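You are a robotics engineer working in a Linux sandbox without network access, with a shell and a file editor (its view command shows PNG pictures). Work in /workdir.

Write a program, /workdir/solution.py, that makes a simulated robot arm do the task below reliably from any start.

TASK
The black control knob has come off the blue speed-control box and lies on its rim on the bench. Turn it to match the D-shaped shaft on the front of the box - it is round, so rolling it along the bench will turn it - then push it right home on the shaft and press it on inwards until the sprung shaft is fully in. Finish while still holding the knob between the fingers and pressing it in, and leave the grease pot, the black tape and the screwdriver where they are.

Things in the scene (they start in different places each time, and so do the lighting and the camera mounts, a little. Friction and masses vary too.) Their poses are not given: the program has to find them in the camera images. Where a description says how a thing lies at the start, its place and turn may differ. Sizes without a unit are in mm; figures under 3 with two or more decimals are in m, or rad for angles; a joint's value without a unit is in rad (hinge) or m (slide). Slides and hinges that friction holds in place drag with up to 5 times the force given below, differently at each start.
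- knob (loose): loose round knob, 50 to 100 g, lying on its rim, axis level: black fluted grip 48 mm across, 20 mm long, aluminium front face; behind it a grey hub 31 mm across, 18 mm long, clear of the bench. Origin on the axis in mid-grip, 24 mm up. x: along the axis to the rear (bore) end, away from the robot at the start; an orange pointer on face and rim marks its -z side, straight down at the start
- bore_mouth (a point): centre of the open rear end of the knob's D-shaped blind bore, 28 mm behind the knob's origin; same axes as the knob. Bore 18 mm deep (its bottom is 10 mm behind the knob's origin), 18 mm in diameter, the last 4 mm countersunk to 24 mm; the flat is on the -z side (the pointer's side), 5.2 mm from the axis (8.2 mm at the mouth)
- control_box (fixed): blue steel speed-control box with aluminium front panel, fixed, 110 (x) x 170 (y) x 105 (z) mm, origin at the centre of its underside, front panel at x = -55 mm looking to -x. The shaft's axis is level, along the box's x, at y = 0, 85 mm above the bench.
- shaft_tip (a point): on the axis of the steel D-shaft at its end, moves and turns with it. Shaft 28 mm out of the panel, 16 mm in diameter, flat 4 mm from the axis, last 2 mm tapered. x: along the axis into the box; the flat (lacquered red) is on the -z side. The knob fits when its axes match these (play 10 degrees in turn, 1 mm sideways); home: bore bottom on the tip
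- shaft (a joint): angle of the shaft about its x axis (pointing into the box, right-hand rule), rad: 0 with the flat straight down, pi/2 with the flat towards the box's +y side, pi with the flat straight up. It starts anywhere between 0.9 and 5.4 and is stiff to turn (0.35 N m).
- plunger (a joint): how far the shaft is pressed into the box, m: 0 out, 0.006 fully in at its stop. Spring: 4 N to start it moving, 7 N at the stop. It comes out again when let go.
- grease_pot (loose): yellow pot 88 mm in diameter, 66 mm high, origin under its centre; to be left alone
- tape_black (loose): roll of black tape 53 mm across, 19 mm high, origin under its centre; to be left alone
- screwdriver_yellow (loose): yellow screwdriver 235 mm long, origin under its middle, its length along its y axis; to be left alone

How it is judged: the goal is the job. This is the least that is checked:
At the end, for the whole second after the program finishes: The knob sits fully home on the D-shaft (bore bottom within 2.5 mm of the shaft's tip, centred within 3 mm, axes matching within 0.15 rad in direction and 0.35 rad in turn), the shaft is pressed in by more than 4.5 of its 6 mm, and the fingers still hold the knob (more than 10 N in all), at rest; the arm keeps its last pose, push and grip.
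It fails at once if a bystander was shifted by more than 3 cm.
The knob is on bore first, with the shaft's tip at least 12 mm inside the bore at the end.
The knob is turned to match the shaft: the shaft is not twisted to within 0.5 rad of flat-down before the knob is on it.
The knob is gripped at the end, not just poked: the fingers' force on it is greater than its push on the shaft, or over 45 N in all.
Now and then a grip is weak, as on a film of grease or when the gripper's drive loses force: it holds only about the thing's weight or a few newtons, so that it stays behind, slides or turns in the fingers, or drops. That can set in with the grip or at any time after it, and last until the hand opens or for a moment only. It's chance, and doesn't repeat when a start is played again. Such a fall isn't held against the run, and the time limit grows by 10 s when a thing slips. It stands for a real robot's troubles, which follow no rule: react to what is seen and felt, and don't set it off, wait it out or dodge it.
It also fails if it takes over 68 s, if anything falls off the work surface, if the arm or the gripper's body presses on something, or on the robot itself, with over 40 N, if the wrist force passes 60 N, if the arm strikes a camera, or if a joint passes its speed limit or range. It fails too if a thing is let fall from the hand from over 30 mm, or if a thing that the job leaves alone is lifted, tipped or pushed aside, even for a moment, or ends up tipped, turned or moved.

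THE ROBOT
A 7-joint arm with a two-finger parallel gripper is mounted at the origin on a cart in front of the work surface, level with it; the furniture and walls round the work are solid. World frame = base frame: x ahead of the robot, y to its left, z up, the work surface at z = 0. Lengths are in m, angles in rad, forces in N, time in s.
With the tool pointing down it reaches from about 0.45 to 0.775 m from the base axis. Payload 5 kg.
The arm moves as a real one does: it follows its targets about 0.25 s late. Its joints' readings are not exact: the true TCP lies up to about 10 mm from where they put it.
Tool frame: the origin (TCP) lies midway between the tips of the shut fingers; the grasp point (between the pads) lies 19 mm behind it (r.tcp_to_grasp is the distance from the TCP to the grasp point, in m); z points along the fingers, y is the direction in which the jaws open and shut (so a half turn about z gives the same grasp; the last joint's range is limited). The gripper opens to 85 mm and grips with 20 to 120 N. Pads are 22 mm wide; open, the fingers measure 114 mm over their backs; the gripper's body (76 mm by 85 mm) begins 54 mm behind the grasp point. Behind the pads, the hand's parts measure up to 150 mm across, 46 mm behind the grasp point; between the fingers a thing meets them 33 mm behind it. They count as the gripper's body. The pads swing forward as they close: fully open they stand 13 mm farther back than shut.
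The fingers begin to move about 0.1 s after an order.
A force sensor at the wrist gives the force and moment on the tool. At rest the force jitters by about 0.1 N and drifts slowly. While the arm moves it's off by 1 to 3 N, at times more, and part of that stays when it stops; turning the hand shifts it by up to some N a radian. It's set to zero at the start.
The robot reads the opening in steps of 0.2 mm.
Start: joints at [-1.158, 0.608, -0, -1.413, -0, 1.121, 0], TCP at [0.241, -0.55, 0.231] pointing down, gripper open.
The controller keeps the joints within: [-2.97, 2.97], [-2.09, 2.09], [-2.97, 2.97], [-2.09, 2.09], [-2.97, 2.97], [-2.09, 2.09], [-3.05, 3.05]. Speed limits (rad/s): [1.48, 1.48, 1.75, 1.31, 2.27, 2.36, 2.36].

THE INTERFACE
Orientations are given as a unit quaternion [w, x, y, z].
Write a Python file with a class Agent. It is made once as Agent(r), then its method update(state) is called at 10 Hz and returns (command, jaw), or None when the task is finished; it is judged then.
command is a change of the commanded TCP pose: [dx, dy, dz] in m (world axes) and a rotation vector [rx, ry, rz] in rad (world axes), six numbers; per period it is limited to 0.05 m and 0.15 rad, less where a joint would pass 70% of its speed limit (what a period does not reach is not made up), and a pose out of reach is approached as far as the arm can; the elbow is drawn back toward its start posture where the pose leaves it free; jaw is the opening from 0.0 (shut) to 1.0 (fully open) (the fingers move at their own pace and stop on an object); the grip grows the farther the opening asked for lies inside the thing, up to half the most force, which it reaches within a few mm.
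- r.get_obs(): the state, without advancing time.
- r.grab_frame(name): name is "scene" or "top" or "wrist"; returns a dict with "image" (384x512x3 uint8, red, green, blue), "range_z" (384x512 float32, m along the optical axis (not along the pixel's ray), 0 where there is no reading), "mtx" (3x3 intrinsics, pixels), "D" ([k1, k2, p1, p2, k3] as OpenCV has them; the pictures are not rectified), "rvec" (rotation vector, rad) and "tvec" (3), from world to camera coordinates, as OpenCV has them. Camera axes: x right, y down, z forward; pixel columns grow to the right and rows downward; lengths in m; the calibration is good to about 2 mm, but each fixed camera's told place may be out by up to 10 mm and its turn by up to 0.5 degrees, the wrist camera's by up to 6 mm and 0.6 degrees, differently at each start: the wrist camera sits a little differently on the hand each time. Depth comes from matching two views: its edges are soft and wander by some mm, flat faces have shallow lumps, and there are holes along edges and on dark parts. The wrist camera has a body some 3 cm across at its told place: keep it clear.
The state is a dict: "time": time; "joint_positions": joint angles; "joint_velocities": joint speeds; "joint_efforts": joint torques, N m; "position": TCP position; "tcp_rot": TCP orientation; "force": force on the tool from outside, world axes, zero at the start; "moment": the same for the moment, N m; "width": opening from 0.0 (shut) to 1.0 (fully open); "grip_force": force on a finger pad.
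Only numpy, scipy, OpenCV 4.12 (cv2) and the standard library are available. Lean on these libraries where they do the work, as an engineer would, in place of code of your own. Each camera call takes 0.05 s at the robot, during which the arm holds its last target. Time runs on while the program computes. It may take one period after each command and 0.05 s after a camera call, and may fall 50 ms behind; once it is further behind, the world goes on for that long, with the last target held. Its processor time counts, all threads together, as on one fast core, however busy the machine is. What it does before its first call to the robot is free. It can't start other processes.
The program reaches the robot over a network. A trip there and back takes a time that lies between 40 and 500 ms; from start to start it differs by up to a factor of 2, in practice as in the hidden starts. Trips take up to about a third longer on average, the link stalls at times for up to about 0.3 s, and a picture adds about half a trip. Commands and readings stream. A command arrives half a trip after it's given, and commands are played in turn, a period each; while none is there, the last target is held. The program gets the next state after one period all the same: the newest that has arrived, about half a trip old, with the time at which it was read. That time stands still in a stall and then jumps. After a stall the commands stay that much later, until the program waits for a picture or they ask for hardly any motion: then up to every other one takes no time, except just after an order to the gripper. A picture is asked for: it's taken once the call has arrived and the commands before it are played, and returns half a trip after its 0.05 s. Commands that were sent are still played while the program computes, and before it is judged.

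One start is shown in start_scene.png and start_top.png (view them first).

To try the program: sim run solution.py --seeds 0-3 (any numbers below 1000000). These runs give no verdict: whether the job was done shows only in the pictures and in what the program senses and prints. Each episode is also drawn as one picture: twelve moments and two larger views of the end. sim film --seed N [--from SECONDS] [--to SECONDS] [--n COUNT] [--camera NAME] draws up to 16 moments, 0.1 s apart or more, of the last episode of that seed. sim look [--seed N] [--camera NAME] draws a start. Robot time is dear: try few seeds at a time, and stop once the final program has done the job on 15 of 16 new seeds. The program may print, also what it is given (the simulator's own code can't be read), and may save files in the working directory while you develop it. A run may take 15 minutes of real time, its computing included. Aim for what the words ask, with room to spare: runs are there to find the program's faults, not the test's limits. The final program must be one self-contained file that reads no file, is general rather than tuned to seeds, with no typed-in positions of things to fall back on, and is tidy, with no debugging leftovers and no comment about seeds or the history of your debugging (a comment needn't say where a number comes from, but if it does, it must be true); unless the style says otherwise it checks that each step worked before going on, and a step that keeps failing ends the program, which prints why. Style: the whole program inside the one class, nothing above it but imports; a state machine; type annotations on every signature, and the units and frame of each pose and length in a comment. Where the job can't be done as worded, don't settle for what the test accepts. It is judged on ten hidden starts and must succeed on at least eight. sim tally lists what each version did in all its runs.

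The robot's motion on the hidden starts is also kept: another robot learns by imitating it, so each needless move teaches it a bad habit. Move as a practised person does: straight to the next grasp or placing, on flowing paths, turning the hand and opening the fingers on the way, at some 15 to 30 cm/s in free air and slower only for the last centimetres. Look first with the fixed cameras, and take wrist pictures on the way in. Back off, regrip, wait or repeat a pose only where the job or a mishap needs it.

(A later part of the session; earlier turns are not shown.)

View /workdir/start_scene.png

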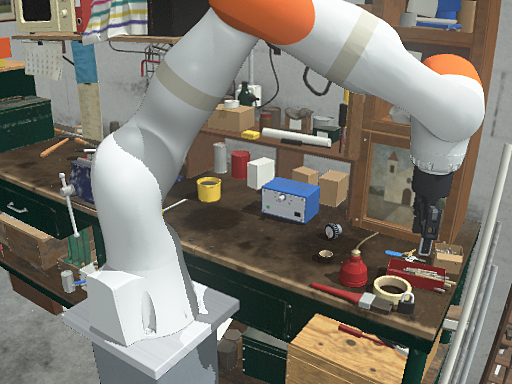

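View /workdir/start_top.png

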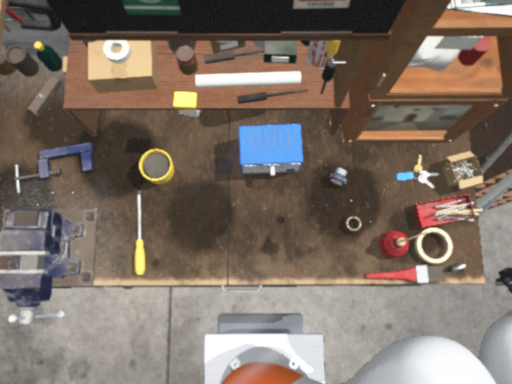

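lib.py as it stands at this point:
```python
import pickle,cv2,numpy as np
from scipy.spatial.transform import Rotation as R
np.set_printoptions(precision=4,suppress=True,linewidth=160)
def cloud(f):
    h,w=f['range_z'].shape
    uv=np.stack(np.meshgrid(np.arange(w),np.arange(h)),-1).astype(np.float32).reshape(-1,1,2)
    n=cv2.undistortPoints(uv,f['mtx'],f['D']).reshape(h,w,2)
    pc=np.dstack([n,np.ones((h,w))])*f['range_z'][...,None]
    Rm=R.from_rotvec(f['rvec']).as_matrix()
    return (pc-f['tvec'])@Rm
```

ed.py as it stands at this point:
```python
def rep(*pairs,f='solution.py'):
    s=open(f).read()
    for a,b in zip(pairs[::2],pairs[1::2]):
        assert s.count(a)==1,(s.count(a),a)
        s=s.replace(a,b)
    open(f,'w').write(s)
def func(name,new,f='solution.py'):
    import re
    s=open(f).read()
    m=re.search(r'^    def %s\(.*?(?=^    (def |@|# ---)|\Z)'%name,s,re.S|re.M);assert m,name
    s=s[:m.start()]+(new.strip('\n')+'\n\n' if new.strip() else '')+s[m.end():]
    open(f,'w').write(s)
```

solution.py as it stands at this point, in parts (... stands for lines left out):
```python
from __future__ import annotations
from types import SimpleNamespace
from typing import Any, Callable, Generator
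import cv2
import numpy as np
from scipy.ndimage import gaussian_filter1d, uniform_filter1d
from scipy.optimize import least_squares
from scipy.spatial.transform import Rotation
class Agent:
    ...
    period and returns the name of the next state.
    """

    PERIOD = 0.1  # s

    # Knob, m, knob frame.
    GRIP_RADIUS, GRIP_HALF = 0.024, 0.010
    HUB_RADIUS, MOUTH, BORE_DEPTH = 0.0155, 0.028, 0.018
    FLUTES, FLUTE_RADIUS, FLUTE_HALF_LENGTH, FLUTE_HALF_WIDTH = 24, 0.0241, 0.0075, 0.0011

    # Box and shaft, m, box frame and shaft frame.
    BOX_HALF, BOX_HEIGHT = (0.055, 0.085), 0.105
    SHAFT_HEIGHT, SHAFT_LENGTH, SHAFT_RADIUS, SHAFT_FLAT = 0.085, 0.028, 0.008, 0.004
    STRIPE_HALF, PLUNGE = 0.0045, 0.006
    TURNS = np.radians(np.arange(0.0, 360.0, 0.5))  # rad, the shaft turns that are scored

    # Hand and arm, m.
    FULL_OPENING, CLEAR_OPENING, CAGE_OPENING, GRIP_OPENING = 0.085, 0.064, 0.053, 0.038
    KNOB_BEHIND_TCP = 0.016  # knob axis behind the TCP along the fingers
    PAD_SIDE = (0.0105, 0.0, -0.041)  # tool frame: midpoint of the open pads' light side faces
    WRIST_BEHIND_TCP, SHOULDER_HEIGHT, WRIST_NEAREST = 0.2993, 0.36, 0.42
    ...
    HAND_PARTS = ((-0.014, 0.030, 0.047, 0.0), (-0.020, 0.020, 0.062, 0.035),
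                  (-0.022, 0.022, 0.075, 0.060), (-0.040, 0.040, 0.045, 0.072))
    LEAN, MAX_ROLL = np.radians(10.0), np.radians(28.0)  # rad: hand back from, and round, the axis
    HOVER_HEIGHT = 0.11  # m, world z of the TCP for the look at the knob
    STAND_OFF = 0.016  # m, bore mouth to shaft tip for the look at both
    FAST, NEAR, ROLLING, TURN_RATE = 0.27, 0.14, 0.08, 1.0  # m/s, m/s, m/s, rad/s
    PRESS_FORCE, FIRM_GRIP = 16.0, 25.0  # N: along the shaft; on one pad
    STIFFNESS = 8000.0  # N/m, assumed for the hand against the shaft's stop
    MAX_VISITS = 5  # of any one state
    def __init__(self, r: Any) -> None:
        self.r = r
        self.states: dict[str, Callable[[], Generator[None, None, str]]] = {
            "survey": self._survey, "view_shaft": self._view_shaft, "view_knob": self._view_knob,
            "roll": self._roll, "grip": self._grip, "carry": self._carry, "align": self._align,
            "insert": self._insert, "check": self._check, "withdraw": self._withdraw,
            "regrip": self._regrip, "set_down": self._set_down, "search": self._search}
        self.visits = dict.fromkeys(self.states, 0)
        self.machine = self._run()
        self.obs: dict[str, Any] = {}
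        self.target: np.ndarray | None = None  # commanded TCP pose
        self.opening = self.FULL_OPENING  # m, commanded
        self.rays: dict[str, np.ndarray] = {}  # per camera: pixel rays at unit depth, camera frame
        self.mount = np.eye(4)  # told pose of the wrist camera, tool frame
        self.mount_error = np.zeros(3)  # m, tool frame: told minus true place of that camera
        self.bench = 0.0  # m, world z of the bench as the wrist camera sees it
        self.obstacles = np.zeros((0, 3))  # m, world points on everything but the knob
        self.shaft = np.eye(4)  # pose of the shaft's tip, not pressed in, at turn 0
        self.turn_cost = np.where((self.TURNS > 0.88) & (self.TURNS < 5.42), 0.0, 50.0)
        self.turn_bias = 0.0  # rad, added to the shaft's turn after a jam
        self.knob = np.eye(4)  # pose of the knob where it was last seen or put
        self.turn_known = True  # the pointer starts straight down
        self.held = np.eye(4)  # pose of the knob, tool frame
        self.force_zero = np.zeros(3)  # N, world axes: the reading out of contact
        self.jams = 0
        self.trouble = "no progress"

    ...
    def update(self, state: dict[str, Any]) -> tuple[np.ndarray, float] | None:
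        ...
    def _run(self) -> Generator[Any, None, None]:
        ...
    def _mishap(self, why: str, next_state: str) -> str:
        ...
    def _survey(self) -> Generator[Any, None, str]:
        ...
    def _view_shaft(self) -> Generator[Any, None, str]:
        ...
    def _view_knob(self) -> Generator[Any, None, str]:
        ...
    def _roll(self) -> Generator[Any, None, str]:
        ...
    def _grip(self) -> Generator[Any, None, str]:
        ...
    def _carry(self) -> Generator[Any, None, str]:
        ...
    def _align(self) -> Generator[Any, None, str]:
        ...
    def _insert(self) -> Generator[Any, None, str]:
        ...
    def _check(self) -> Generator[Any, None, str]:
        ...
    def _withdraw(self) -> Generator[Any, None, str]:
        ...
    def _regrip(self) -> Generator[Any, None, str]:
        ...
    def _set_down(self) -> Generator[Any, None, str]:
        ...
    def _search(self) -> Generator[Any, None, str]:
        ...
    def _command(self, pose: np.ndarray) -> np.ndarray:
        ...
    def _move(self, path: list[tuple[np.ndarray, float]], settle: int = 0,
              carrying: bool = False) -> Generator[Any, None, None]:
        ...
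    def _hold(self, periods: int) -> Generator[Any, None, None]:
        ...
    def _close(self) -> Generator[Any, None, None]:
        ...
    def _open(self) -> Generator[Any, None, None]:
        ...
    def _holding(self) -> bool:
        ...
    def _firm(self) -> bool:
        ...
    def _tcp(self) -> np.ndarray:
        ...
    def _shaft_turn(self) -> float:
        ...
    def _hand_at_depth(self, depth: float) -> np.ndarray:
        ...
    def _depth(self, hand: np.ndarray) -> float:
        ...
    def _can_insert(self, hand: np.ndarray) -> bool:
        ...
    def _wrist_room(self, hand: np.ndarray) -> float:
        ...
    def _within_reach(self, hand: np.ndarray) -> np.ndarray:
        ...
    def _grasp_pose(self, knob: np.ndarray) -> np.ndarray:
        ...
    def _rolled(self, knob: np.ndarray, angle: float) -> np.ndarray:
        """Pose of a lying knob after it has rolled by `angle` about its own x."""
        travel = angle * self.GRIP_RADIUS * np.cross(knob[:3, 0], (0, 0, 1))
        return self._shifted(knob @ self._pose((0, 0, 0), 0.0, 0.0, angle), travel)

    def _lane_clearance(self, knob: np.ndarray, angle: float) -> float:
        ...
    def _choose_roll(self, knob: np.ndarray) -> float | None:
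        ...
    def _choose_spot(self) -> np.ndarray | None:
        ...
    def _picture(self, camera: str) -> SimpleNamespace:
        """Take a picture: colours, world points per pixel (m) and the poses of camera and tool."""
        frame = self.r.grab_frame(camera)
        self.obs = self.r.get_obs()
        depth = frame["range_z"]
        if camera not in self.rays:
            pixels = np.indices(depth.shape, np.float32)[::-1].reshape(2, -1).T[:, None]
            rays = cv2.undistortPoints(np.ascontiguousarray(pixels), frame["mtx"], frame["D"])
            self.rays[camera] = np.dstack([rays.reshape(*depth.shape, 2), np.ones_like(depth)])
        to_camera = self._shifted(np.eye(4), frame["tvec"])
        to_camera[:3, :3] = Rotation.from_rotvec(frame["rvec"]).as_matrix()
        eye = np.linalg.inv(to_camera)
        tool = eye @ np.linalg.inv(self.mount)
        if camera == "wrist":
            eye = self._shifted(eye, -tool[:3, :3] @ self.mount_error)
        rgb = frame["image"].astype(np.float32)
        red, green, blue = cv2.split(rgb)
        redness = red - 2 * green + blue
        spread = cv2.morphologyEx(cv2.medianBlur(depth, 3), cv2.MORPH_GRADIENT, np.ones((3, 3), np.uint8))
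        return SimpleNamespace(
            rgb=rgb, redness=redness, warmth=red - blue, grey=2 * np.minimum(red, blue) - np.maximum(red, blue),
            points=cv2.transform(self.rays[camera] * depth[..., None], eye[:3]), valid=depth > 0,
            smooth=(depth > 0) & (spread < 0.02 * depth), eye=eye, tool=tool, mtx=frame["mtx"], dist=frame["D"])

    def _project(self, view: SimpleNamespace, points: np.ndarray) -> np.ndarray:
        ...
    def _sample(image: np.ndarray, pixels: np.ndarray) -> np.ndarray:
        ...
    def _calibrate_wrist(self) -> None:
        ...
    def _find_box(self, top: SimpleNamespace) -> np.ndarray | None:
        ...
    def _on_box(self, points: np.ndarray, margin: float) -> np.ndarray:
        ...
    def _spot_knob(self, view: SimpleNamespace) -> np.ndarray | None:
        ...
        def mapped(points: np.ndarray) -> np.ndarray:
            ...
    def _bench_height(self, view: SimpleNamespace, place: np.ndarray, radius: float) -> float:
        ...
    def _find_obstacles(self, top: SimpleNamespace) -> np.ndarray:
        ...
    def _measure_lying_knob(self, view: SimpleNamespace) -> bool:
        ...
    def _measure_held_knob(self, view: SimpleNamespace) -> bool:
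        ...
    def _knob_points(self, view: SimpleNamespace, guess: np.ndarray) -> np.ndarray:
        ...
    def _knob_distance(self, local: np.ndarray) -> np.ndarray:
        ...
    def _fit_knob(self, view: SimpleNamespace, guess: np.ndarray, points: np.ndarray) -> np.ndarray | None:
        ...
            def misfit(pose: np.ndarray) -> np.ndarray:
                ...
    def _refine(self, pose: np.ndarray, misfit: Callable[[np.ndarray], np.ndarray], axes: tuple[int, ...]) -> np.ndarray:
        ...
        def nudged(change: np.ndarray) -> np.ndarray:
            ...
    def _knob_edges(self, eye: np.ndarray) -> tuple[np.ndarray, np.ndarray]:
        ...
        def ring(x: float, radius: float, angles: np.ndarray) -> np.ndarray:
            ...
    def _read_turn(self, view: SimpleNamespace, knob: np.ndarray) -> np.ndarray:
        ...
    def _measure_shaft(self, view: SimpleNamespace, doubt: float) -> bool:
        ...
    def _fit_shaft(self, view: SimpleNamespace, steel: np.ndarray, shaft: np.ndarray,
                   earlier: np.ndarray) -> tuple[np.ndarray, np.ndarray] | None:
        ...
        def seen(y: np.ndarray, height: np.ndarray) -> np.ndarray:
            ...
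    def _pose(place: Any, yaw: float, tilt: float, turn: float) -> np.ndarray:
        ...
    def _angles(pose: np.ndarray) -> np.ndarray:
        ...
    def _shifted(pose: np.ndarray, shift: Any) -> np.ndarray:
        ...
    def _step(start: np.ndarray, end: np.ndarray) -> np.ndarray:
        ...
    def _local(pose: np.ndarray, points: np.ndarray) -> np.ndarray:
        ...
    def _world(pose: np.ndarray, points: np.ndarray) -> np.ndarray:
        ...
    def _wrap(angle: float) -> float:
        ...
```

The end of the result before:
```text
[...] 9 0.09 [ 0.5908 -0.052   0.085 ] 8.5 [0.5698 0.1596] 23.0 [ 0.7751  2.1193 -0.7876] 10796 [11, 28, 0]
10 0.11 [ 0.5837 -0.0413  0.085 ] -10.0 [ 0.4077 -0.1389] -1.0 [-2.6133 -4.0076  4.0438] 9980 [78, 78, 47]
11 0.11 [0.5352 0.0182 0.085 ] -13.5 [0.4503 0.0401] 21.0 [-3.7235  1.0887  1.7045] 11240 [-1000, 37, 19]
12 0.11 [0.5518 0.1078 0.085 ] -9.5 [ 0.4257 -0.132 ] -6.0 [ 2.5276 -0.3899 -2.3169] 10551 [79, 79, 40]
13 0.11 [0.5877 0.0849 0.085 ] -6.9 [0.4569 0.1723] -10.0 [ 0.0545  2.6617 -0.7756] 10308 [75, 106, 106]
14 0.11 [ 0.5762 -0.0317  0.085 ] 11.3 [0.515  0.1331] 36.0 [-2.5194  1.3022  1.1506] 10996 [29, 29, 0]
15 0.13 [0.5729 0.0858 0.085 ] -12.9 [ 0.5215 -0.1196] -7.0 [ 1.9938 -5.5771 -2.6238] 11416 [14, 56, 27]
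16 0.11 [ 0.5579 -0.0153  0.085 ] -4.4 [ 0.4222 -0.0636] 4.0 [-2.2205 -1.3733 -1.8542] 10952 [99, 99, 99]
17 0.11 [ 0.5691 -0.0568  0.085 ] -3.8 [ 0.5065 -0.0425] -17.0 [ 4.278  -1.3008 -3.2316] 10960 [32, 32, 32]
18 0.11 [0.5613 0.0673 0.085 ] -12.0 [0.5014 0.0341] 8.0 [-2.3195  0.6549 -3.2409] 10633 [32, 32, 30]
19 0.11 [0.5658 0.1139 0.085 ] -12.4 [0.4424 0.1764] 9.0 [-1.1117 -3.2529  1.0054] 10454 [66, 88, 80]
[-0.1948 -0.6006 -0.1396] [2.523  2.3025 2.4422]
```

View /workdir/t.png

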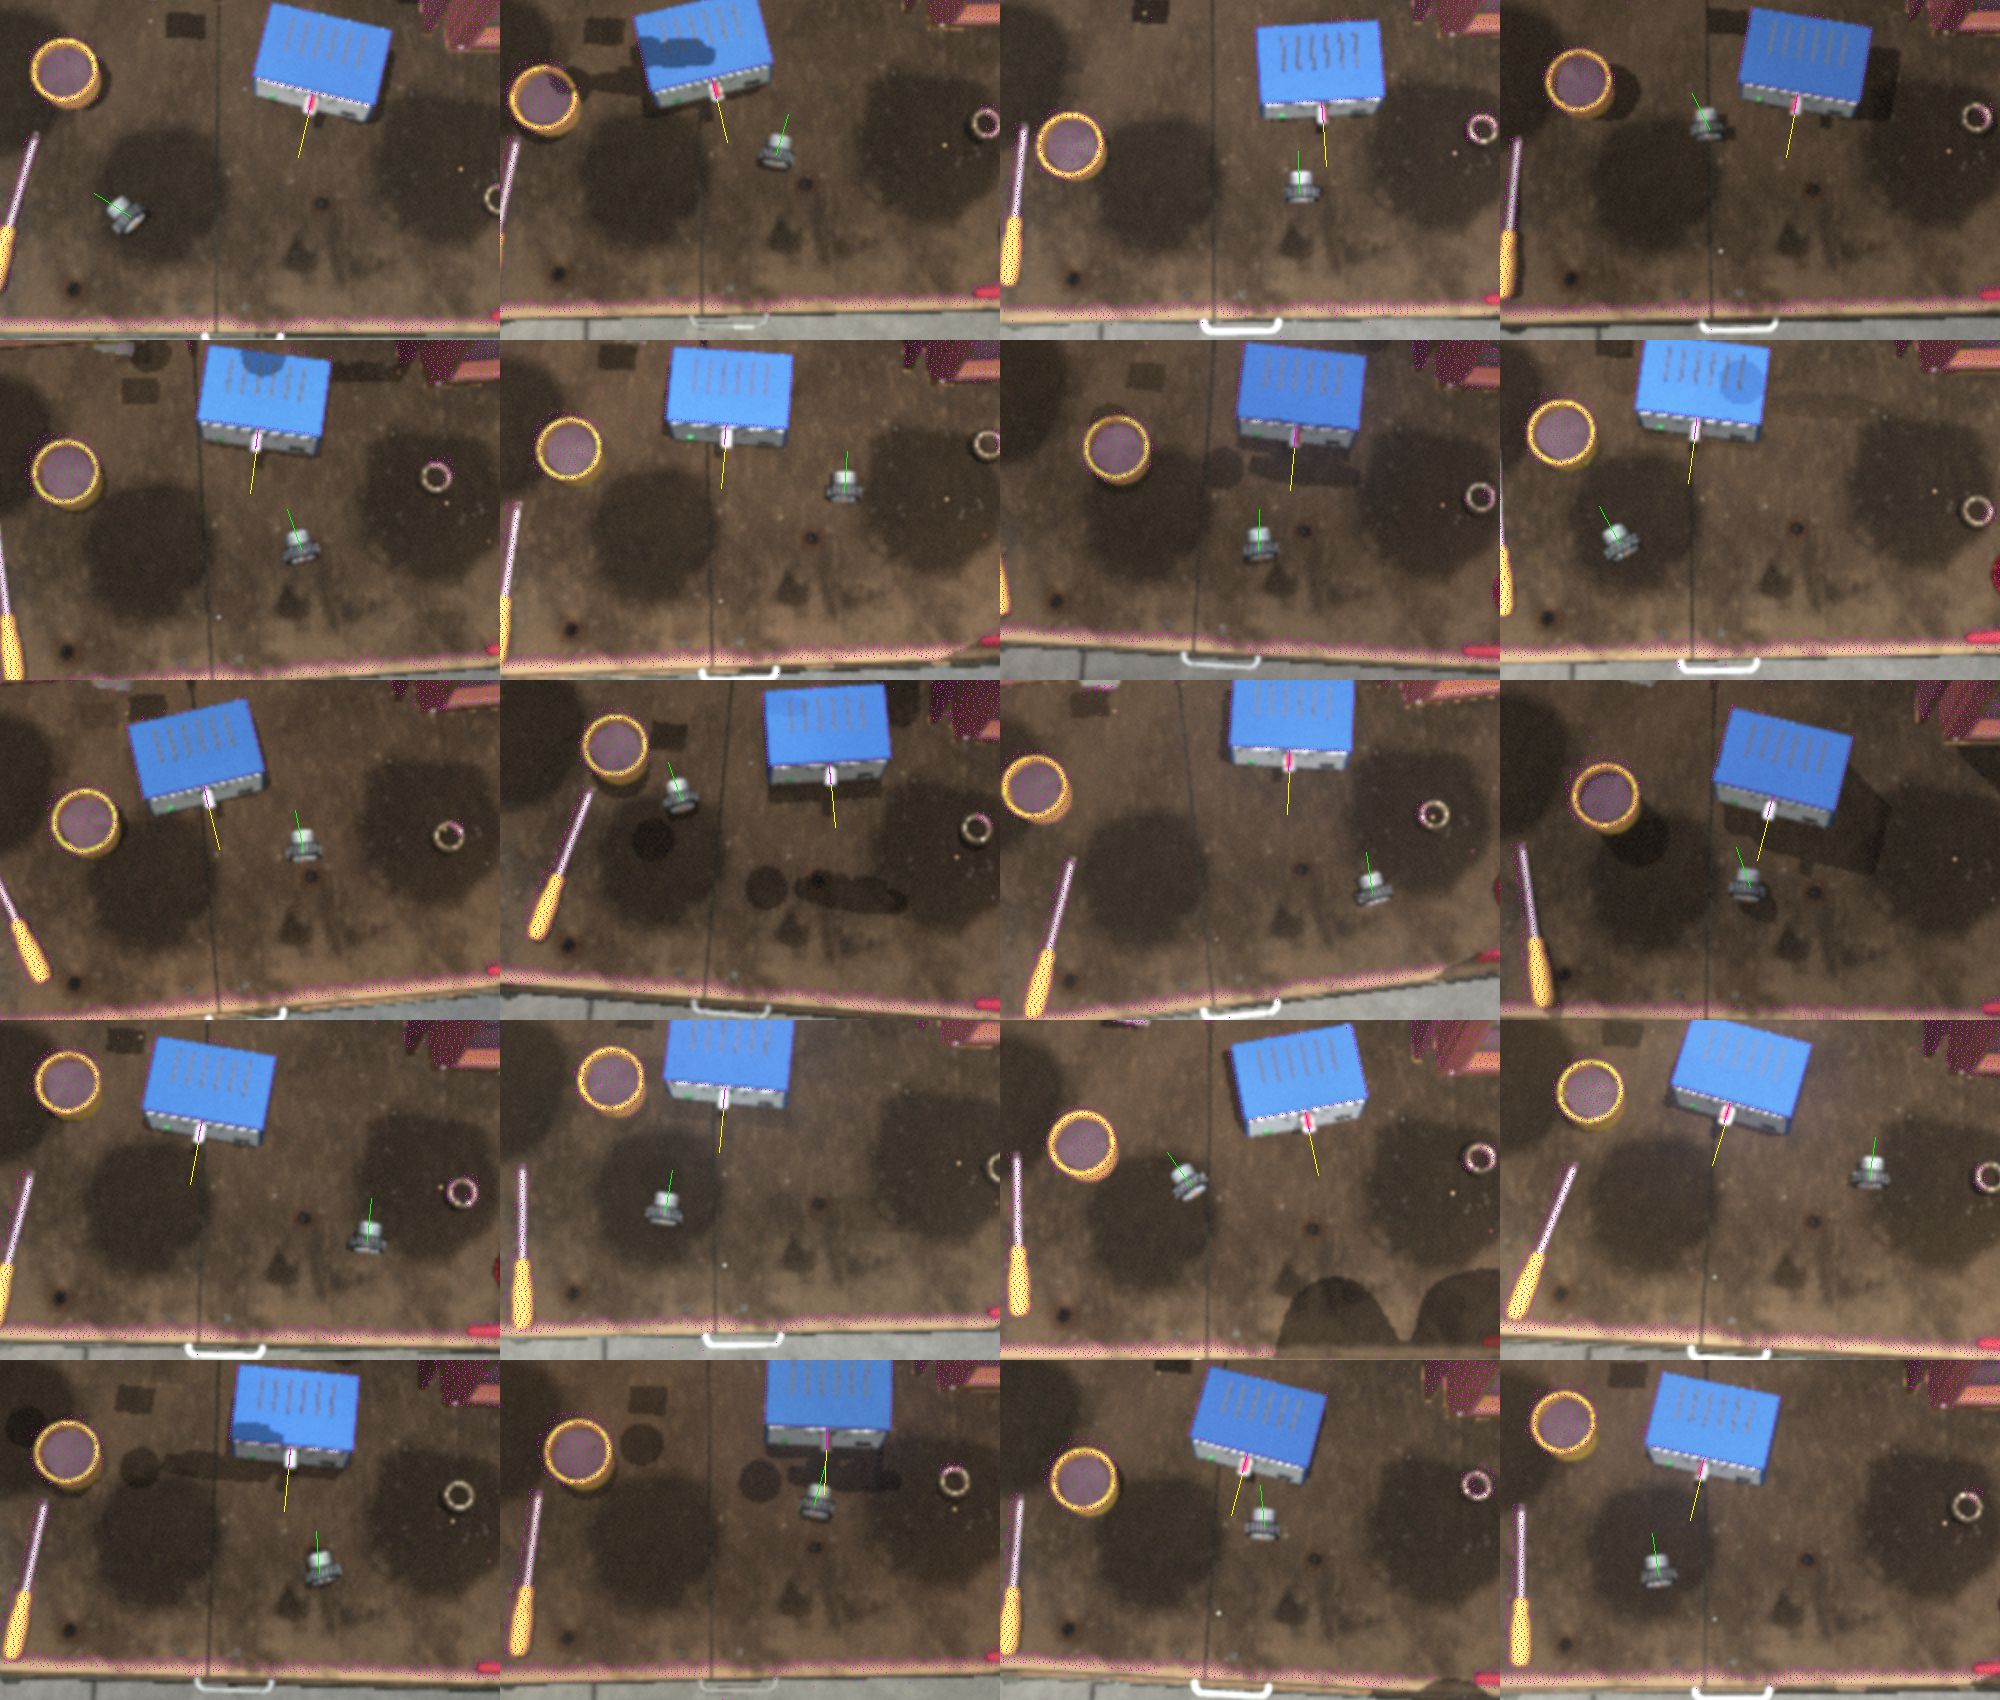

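```bash
cd /workdir; cat > off2.py <<'E'
from lib import *
import solution,time
class Rb:
    def grab_frame(s,n): return s.d[n]
    def get_obs(s): return s.st
def overlay(a,v,knob,z=3):
    m,o=a._knob_edges(a._local(knob,v.eye[:3,3]));px=a._project(v,a._world(knob,m));c=a._project(v,(knob@[.008,0,0,1])[None,:3])[0].astype(int)
    im=cv2.resize(v.rgb[...,::-1].astype(np.uint8),None,fx=z,fy=z,interpolation=cv2.INTER_CUBIC)
    for p in (px+.5)*z-.5: cv2.circle(im,tuple(np.round(p).astype(int)),1,(0,0,255),-1)
    return cv2.getRectSubPix(im,(200*z,200*z),(float(c[0]*z),float(c[1]*z)))
if __name__=='__main__':
  r=Rb();r.d=pickle.load(open('cap/s1.pkl','rb'));r.st=r.d['st'];a=solution.Agent(r);a.obs=r.st
  try: next(a._survey())
  except StopIteration: pass
  log,p=pickle.load(open('ex2.pkl','rb'));o=[]
  for k in ('over','hover','caged','roll1','roll2','roll3','grip','pre'):
    r.d['wrist']=p[k];r.st=p[k]['st'];t=time.time();v=a._picture('wrist');t1=time.time()
    if k.startswith('roll'): a.knob=a._rolled(a.knob,(25-2.5*(k=='roll1'))/24)
    print('prior',a.knob[:3,3]*1000,np.degrees(a._angles(a.knob)).round(1))
    if k=='pre': ok=a._measure_held_knob(v);a.knob=v.tool@a.held
    else: ok=a._measure_lying_knob(v);a.held=np.linalg.inv(v.tool)@a.knob
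    print(k,ok,'%.3f %.3f'%(t1-t,time.time()-t1),a.knob[:3,3]*1000,np.degrees(a._angles(a.knob)).round(1),a.turn_known,a.bench,a.held[:3,3]*1000)
    o.append(overlay(a,v,a.knob))
  cv2.imwrite('t.png',np.vstack([np.hstack(o[1:4]),np.hstack(o[4:6]+o[7:])]))
  t=time.time();print(a._measure_shaft(v,.025),time.time()-t,a.shaft[:3,3],np.degrees(a._shaft_turn()),{k:v for k,v in a.debug.items() if k!='patch'})
E
python3 off2.py
```

View /workdir/t.png

```text
prior [491.8719   4.1441  24.    ] [-18.5   0.    0. ]
over True 0.007 0.034 [504.218   -8.1443  29.9558] [-11.6  -1.6   0.3] True 0.006250763311982155 [  6.3754  95.3715 105.2322]
prior [504.218   -8.1443  29.9558] [-11.6  -1.6   0.3]
hover True 0.007 0.030 [503.7667  -8.7702  29.8873] [-12.1  -1.2   0.6] True 0.0064054736867547035 [14.7507  9.5984 45.9094]
prior [503.7667  -8.7702  29.8873] [-12.1  -1.2   0.6]
caged True 0.003 0.035 [504.3291  -2.4858  29.7439] [-10.5  -0.3   2.5] True 0.006388853304088116 [ -0.4795  -1.9811 -13.3855]
prior [500.2238 -24.6078  29.7439] [-10.5  -0.3  56.2]
roll1 True 0.003 0.030 [500.0254 -26.1196  29.6048] [-10.3  -0.4  59.1] True 0.006412030663341284 [ -0.608   -2.6259 -13.25  ]
prior [495.5341 -50.7122  29.6048] [-10.3  -0.4 118.8]
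roll2 True 0.003 0.031 [495.5548 -50.8818  29.6107] [-10.2  -0.2 117.7] True 0.006370773538947105 [ -0.6987  -2.4846 -13.256 ]
prior [491.1084 -75.4831  29.6107] [-10.2  -0.2 177.3]
roll3 True 0.003 0.031 [491.1175 -75.4028  29.5837] [-10.   -0.3 161.6] True 0.006347741931676865 [ -0.7988  -2.5449 -13.229 ]
prior [491.1175 -75.4028  29.5837] [-10.   -0.3 161.6]
grip True 0.003 0.027 [490.8331 -78.2451  29.5001] [ -9.8   0.1 167.1] True 0.006311566103249788 [ -0.6619  -0.0019 -12.9303]
prior [490.8331 -78.2451  29.5001] [ -9.8   0.1 167.1]
pre True 0.003 0.021 [494.3176  72.2428  83.5887] [ 11.1  -0.2 167.1] True 0.006311566103249788 [ -0.6645  -0.0271 -12.841 ]
True 0.02941107749938965 [0.5705 0.072  0.0926] 192.73212939874128 {'w': np.float64(0.016299999999999898), 'stripe': np.float64(0.007849999999999953), 'skew': np.float64(-0.0022869616191534), 'facing': np.float64(2.964834692665394), 'd': np.float64(0.12248064546170623), 'own': np.float64(3.3597588100890845), 'c': np.float64(2.7199330243821156)}
```

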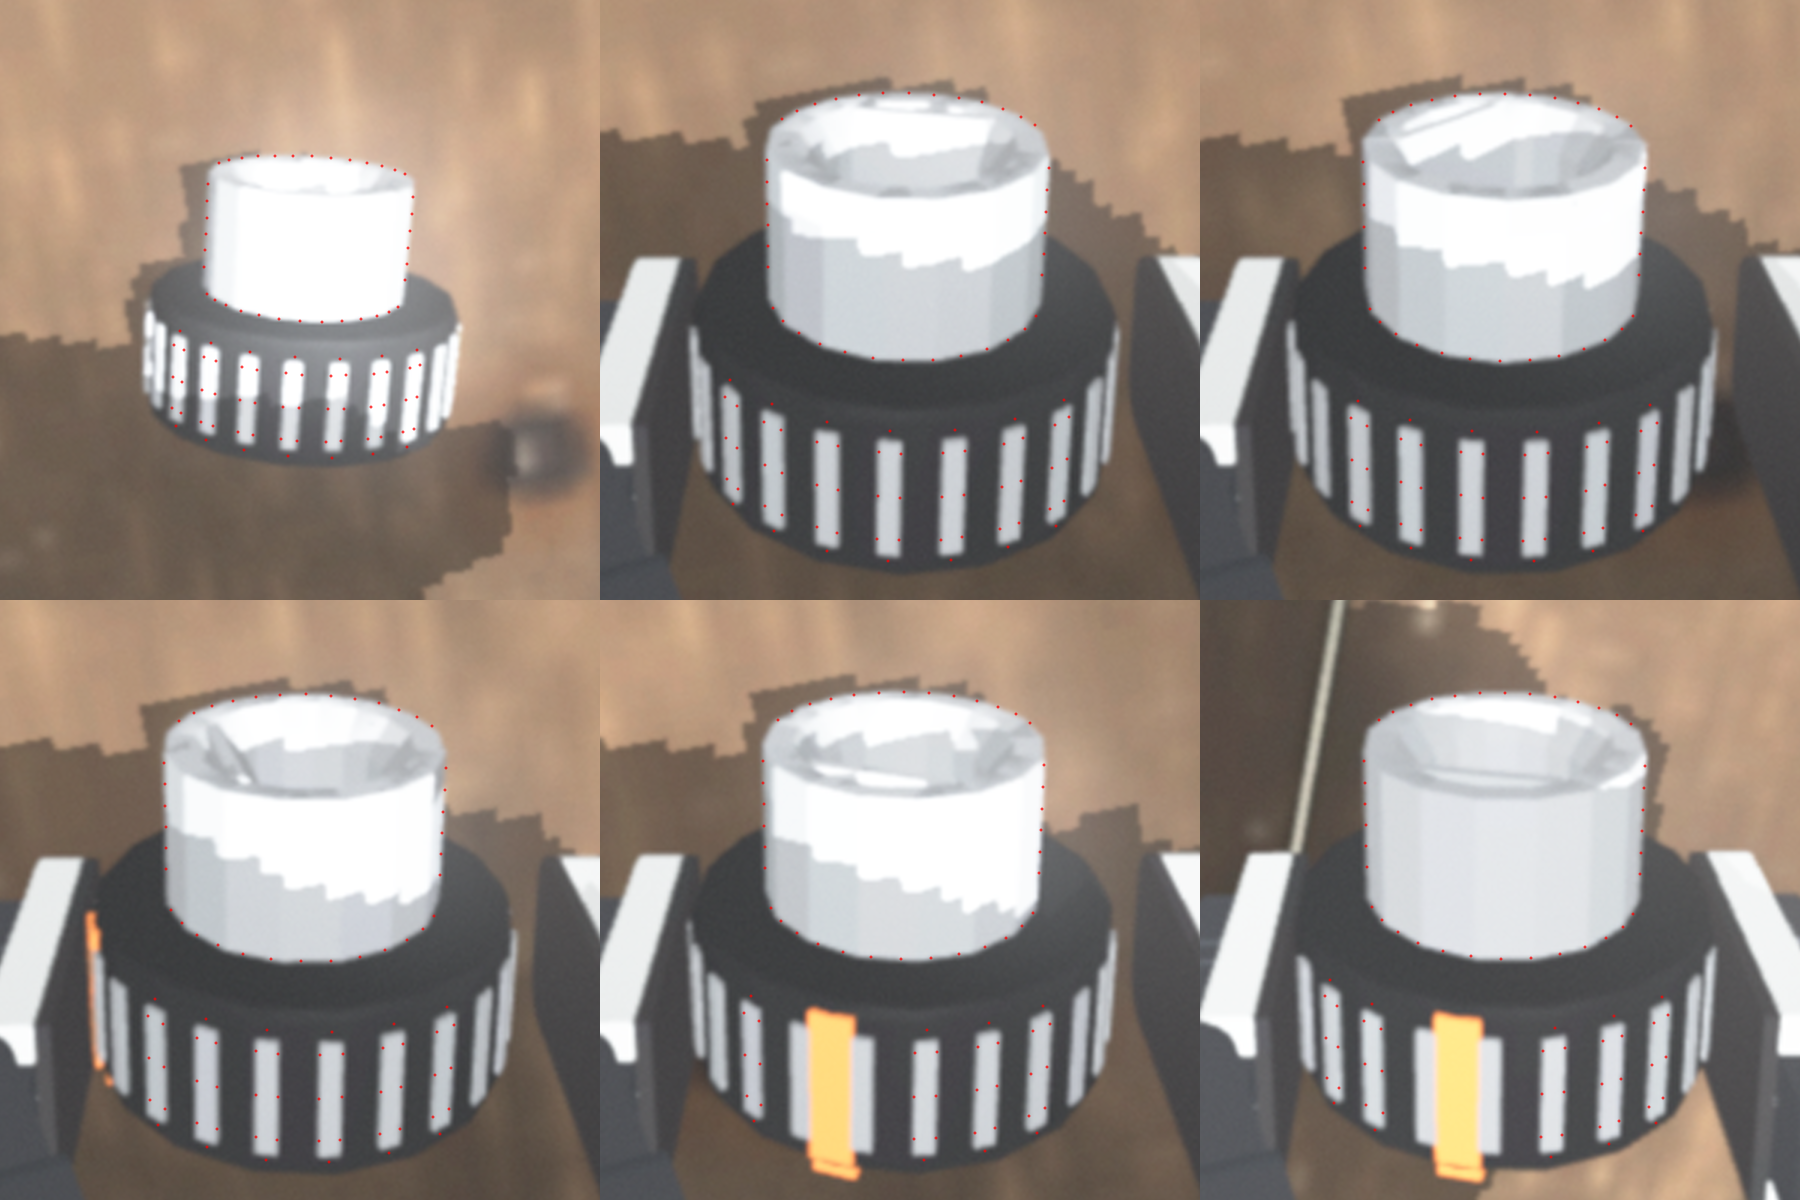

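```bash
cd /workdir; python3 - <<'E'
from ed import *
rep("24, 0.0241, 0.0075, 0.0011","24, 0.0241, 0.0067, 0.0014","STRIPE_HALF, PLUNGE = 0.0045","STRIPE_HALF, PLUNGE = 0.0042",
"travel = angle * self.GRIP_RADIUS *","travel = angle * self.ROLL_PER_RAD *",
"    HUB_RADIUS, MOUTH,","    ROLL_PER_RAD = 0.0244  # travel along the bench\n    HUB_RADIUS, MOUTH,")
E
cat > devtail.py <<'E'

import pickle as _pk, os as _os
np.set_printoptions(precision=1,suppress=True,linewidth=170)
_Base=Agent
class _R:
    def __init__(s,r,a): s.r=r;s.a=a
    def get_obs(s): return s.r.get_obs()
    def grab_frame(s,n):
        f=s.r.grab_frame(n);a=s.a
        a.frames.append(dict(cam=n,f=f,st=s.r.get_obs(),state=a.cur,mem={k:(v.copy() if hasattr(v,'copy') else v) for k,v in vars(a).items() if k in('mount','mount_error','bench','shaft','turn_cost','turn_bias','knob','turn_known','held','target')}))
        if a.name is None:
            a.name='run/r%d.pkl'%(int(f['tvec'][0]*1e8)%100000);print(a.name)
        return f
class Agent(_Base):
    def __init__(s,r):
        s.frames=[];s.log=[];s.name=None;s.cur=None
        super().__init__(_R(r,s))
        for k,f in list(s.states.items()): s.states[k]=s.wrap(k,f)
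    def wrap(s,k,f):
        def g():
            s.cur=k;s.log.append(k);s.t0=s.obs['time'];n=yield from f()
            if k in('roll','insert','grip','carry'): print('%5.1f %s -> %s'%(s.obs['time'],k,n),'F',s.obs['force']-s.force_zero*(k=='insert'),'grip %.0f w %.1f'%(s.obs['grip_force'],85*s.obs['width']),('depth %.1f'%(1000*s._depth(s._tcp()))) if k=='insert' else '')
            return n
        return g
    def _measure_shaft(s,v,d):
        ok=super()._measure_shaft(v,d);g=getattr(s,'debug',None)
        print('%5.1f shaft'%s.obs['time'],ok,s.shaft[:3,3]*1000,'yaw %.1f turn %.1f'%(np.degrees(s._angles(s.shaft)[0]),np.degrees(s._shaft_turn())),g and 'own %.1f c %.1f w %.2f st %.2f face %.0f'%(np.degrees(g['own']),g['c'],g['w']*1000,g['stripe']*1000,np.degrees(g['facing'])%360))
        return ok
    def _measure_lying_knob(s,v):
        ok=super()._measure_lying_knob(v);print('%5.1f lying'%s.obs['time'],ok,s.knob[:3,3]*1000,np.degrees(s._angles(s.knob)),s.turn_known,'bench %.1f'%(s.bench*1000));return ok
    def _measure_held_knob(s,v):
        t0=np.degrees(s._angles(v.tool@s.held))[2]
        ok=super()._measure_held_knob(v);k=v.tool@s.held;print('%5.1f held'%s.obs['time'],ok,s.held[:3,3]*1000,np.degrees(s._angles(k)),'prior %.1f'%t0,s.turn_known,'mouth',1000*s._local(s.shaft,(k@[.028,0,0,1])[:3]));return ok
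    def update(s,st):
        out=super().update(st)
        s.log.append(dict(st,target=s.target.copy(),opening=s.opening,state=s.cur,depth=s._depth(s._tcp()),cdepth=s._depth(s.target),zero=s.force_zero.copy(),shaft=s.shaft.copy()))
        if out is None or 66<st['time']<66.3:
            _os.makedirs('run',exist_ok=True);_pk.dump((s.frames,s.log),open(s.name,'wb'))
        return out
E
cat > go.sh <<'E'
cat solution.py devtail.py $2 > dev.py
sim run dev.py --seeds $1 > o.txt; cut -c1-200 o.txt | grep -v 'run/r'
python3 - <<'P'
import re,os
for s,n in re.findall(r'seed (\d+): [^\n]*\n(?:(?!seed \d+:)[^\n]*\n)*?\s*(run/r\d+.pkl)',open('o.txt').read()):
    if os.path.exists(n): os.rename(n,f'run/s{s}.pkl')
P
E
bash go.sh 0-1
```

```text
seed 0: ran (51.32 s, 0.11 s of it while the program computed)
  peaks (forces smoothed over 0.04 s; joint_speed as a share of its limit): {'wrist_N': 11.85, 'joint_speed': 0.64}
  printed:
      3.5 shaft True [575.5 -31.   91.6] yaw -13.6 turn 192.9 own 192.5 c 5.9 w 16.70 st 6.40 face 229
      5.7 lying True [442.8 223.9  30.1] [44.4 -1.3  0.3] True bench 6.4
      7.8 roll -> grip F [-5.4 -4.6 -0.8] grip 0 w 53.1 
      8.2 grip -> carry F [-4.  -8.1  3.6] grip 61 w 46.0 
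     10.8 carry -> align F [-3.9 -2.3 -1.2] grip 61 w 46.0 
     11.1 held True [  1.   -0.2 -15. ] [ -12.8    0.2 -160.6] prior -167.1 True mouth [-15.8   1.9  -1.2]
     11.1 shaft True [577.  -25.9  92.7] yaw -13.6 turn 192.4 own 192.0 c 2.5 w 16.50 st 8.30 face 176
     18.7 insert -> check F [-10.2   3.4   4.6] grip 62 w 46.0 depth 24.7
     19.0 held True [  0.7  -0.2 -15.1] [ -13.8    0.9 -167.5] prior -167.6 True mouth [24.3 -0.3 -0.4]
    19.1 s: the stop was not felt -> insert
     26.4 insert -> check F [-9.2  3.   3.8] grip 62 w 46.0 depth 24.3
     26.7 held True [  0.8  -0.3 -15.1] [ -13.7   -0.1 -167.5] prior -167.6 True mouth [24.4 -0.1  0. ]
    26.8 s: the stop was not felt -> insert
     34.1 insert -> check F [-9.   3.2  4.3] grip 62 w 46.0 depth 24.4
     34.4 held True [  0.7  -0.3 -15.1] [ -13.6    0.  -167.7] prior -167.6 True mouth [24.4 -0.1 -0.1]
    34.5 s: the stop was not felt -> insert
     41.8 insert -> check F [-9.3  3.3  4. ] grip 62 w 46.0 depth 24.4
     42.1 held True [  0.7  -0.2 -15. ] [ -13.4    0.  -167.9] prior -167.6 True mouth [24.4 -0.  -0.1]
    42.2 s: the stop was not felt -> insert
     49.5 insert -> check F [-9.2  3.   4.7] grip 62 w 46.0 depth 24.4
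     49.8 held True [  0.8  -0.3 -15. ] [ -13.8   -0.  -167.4] prior -167.6 True mouth [24.4 -0.2 -0. ]
    49.9 s: the stop was not felt -> insert
    Stopped: 'insert' keeps failing (the stop was not felt).
seed 1: ran (35.35 s, 0.16 s of it while the program computed)
  peaks (forces smoothed over 0.04 s; joint_speed as a share of its limit): {'wrist_N': 37.39, 'joint_speed': 0.67}
  printed:
      3.6 shaft True [570.   67.3  90.3] yaw 13.0 turn 193.7 own 193.5 c 2.0 w 16.40 st 6.85 face 227
      5.0 lying True [503.7  -8.9  29.7] [-11.8  -0.8   0.2] True bench 6.0
      7.0 roll -> grip F [0.8 2.7 0.5] grip 0 w 53.1 
      7.3 grip -> carry F [-1.3 -1.3  8.1] grip 60 w 46.0 
      8.5 carry -> align F [ 0.7  3.6 -0.1] grip 61 w 46.0 
      8.7 held True [ -3.3  -0.1 -17.4] [  14.1    0.1 -157.9] prior -164.7 True mouth [-17.8  -0.7  -1.6]
      8.7 shaft True [570.7  71.4  92.3] yaw 13.0 turn 192.7 own 192.0 c 0.2 w 16.15 st 8.55 face 180
     11.0 insert -> check F [-17.5   3.8  10.8] grip 62 w 46.0 depth 13.0
     11.2 held True [ -3.3  -0.  -17.5] [  15.4   -1.4 -166.2] prior -165.6 True mouth [13.3 -0.4 -2.7]
    11.3 s: the stop was not felt -> insert
     12.4 insert -> check F [-13.9   3.8  17.1] grip 63 w 46.0 depth 19.5
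     12.6 held True [ -3.6  -0.  -17.8] [  14.9    0.1 -165.5] prior -165.5 True mouth [19.6  0.3 -2.8]
    12.7 s: the knob jammed 20 mm on -> withdraw
     14.1 held True [ -3.5   0.  -17.7] [  14.4    1.6 -165.7] prior -165.5 True mouth [-13.   -0.4  -4.1]
     14.1 shaft True [570.7  72.5  92.1] yaw 12.7 turn 191.7 own 191.5 c 0.6 w 16.25 st 8.15 face 172
     15.1 held True [ -3.5  -0.  -17.7] [  14.3    0.5 -154. ] prior -154.1 True mouth [-14.3  -0.8  -2.2]
     15.1 shaft True [570.7  71.1  92.1] yaw 12.9 turn 192.0 own 192.5 c 0.6 w 16.25 st 8.50 face 183
     17.7 insert -> check F [-15.5   0.6  17.1] grip 63 w 46.0 depth 17.8
     17.9 held True [ -3.8  -0.1 -17.8] [  14.9   -2.2 -153.1] prior -153.2 True mouth [17.7 -0.9 -2. ]
    17.9 s: the knob jammed 18 mm on -> withdraw
     19.4 held True [ -3.6  -0.  -17.8] [  14.9   -0.3 -152.8] prior -153.1 True mouth [-13.1  -1.4  -3.1]
     19.4 shaft True [570.8  71.   92.1] yaw 13.0 turn 192.9 own 193.0 c 0.4 w 16.20 st 8.55 face 184
     20.5 held True [ -3.6  -0.  -17.9] [  14.4    1.4 -174.9] prior -174.8 True mouth [-15.1  -0.7  -3.7]
     20.5 shaft True [570.4  73.7  91.5] yaw 13.0 turn 192.7 own 192.5 c 0.4 w 16.20 st 7.50 face 163
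     23.2 insert -> check F [-13.9  -2.   13.1] grip 63 w 46.0 depth 12.0
     23.4 held True [ -4.    0.  -18.5] [  16.2   -7.8 -175.6] prior -175.7 True mouth [11.3 -1.  -3.2]
    23.5 s: the knob jammed 11 mm on -> withdraw
    24.6 s: the knob's turn is in doubt -> set_down
     26.7 lying True [521.6  60.3  29.2] [  14.    -1.1 -155.5] True bench 5.8
     27.3 roll -> grip F [1.1 3.5 0.9] grip 0 w 53.1 
     27.7 grip -> carry F [ 0.6  3.9 -0.2] grip 61 w 46.3 
     28.6 carry -> align F [0.6 3.3 0.2] grip 61 w 46.3 
     28.9 held True [ -1.2   0.1 -19.6] [  14.5   -0.6 -159.8] prior -162.8 True mouth [-16.7  -1.   -2.2]
     28.9 shaft True [570.6  71.2  92.2] yaw 12.9 turn 192.5 own 192.5 c 0.2 w 16.15 st 8.55 face 180
     31.4 insert -> check F [-13.6  -2.8  16.5] grip 64 w 46.3 depth 12.3
     31.6 held True [ -1.5   0.1 -20.6] [  15.2   -6.9 -162.8] prior -162.9 True mouth [11.8 -0.9 -3.5]
    31.7 s: the knob jammed 12 mm on -> withdraw
     33.0 held True [ -1.6  -0.  -20.6] [  14.8   -5.3 -162.5] prior -162.8 True mouth [-14.   -1.1  -4.5]
     33.0 shaft True [570.7  71.6  92.1] yaw 12.8 turn 191.7 own 191.5 c 0.2 w 16.15 st 8.50 face 178
     34.0 held True [ -1.6   0.  -20.6] [  14.3    0.2 -151.3] prior -151.2 True mouth [-14.8  -1.3  -4. ]
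     34.0 shaft True [570.7  70.5  91.8] yaw 12.9 turn 192.4 own 193.0 c 0.1 w 16.10 st 8.65 face 189
    Stopped: 'insert' keeps failing (the knob jammed 12 mm on).
seed 0 drawn, picture: /workdir/pics/film_24_0.png
seed 1 drawn, picture: /workdir/pics/film_24_1.png
2 run
```

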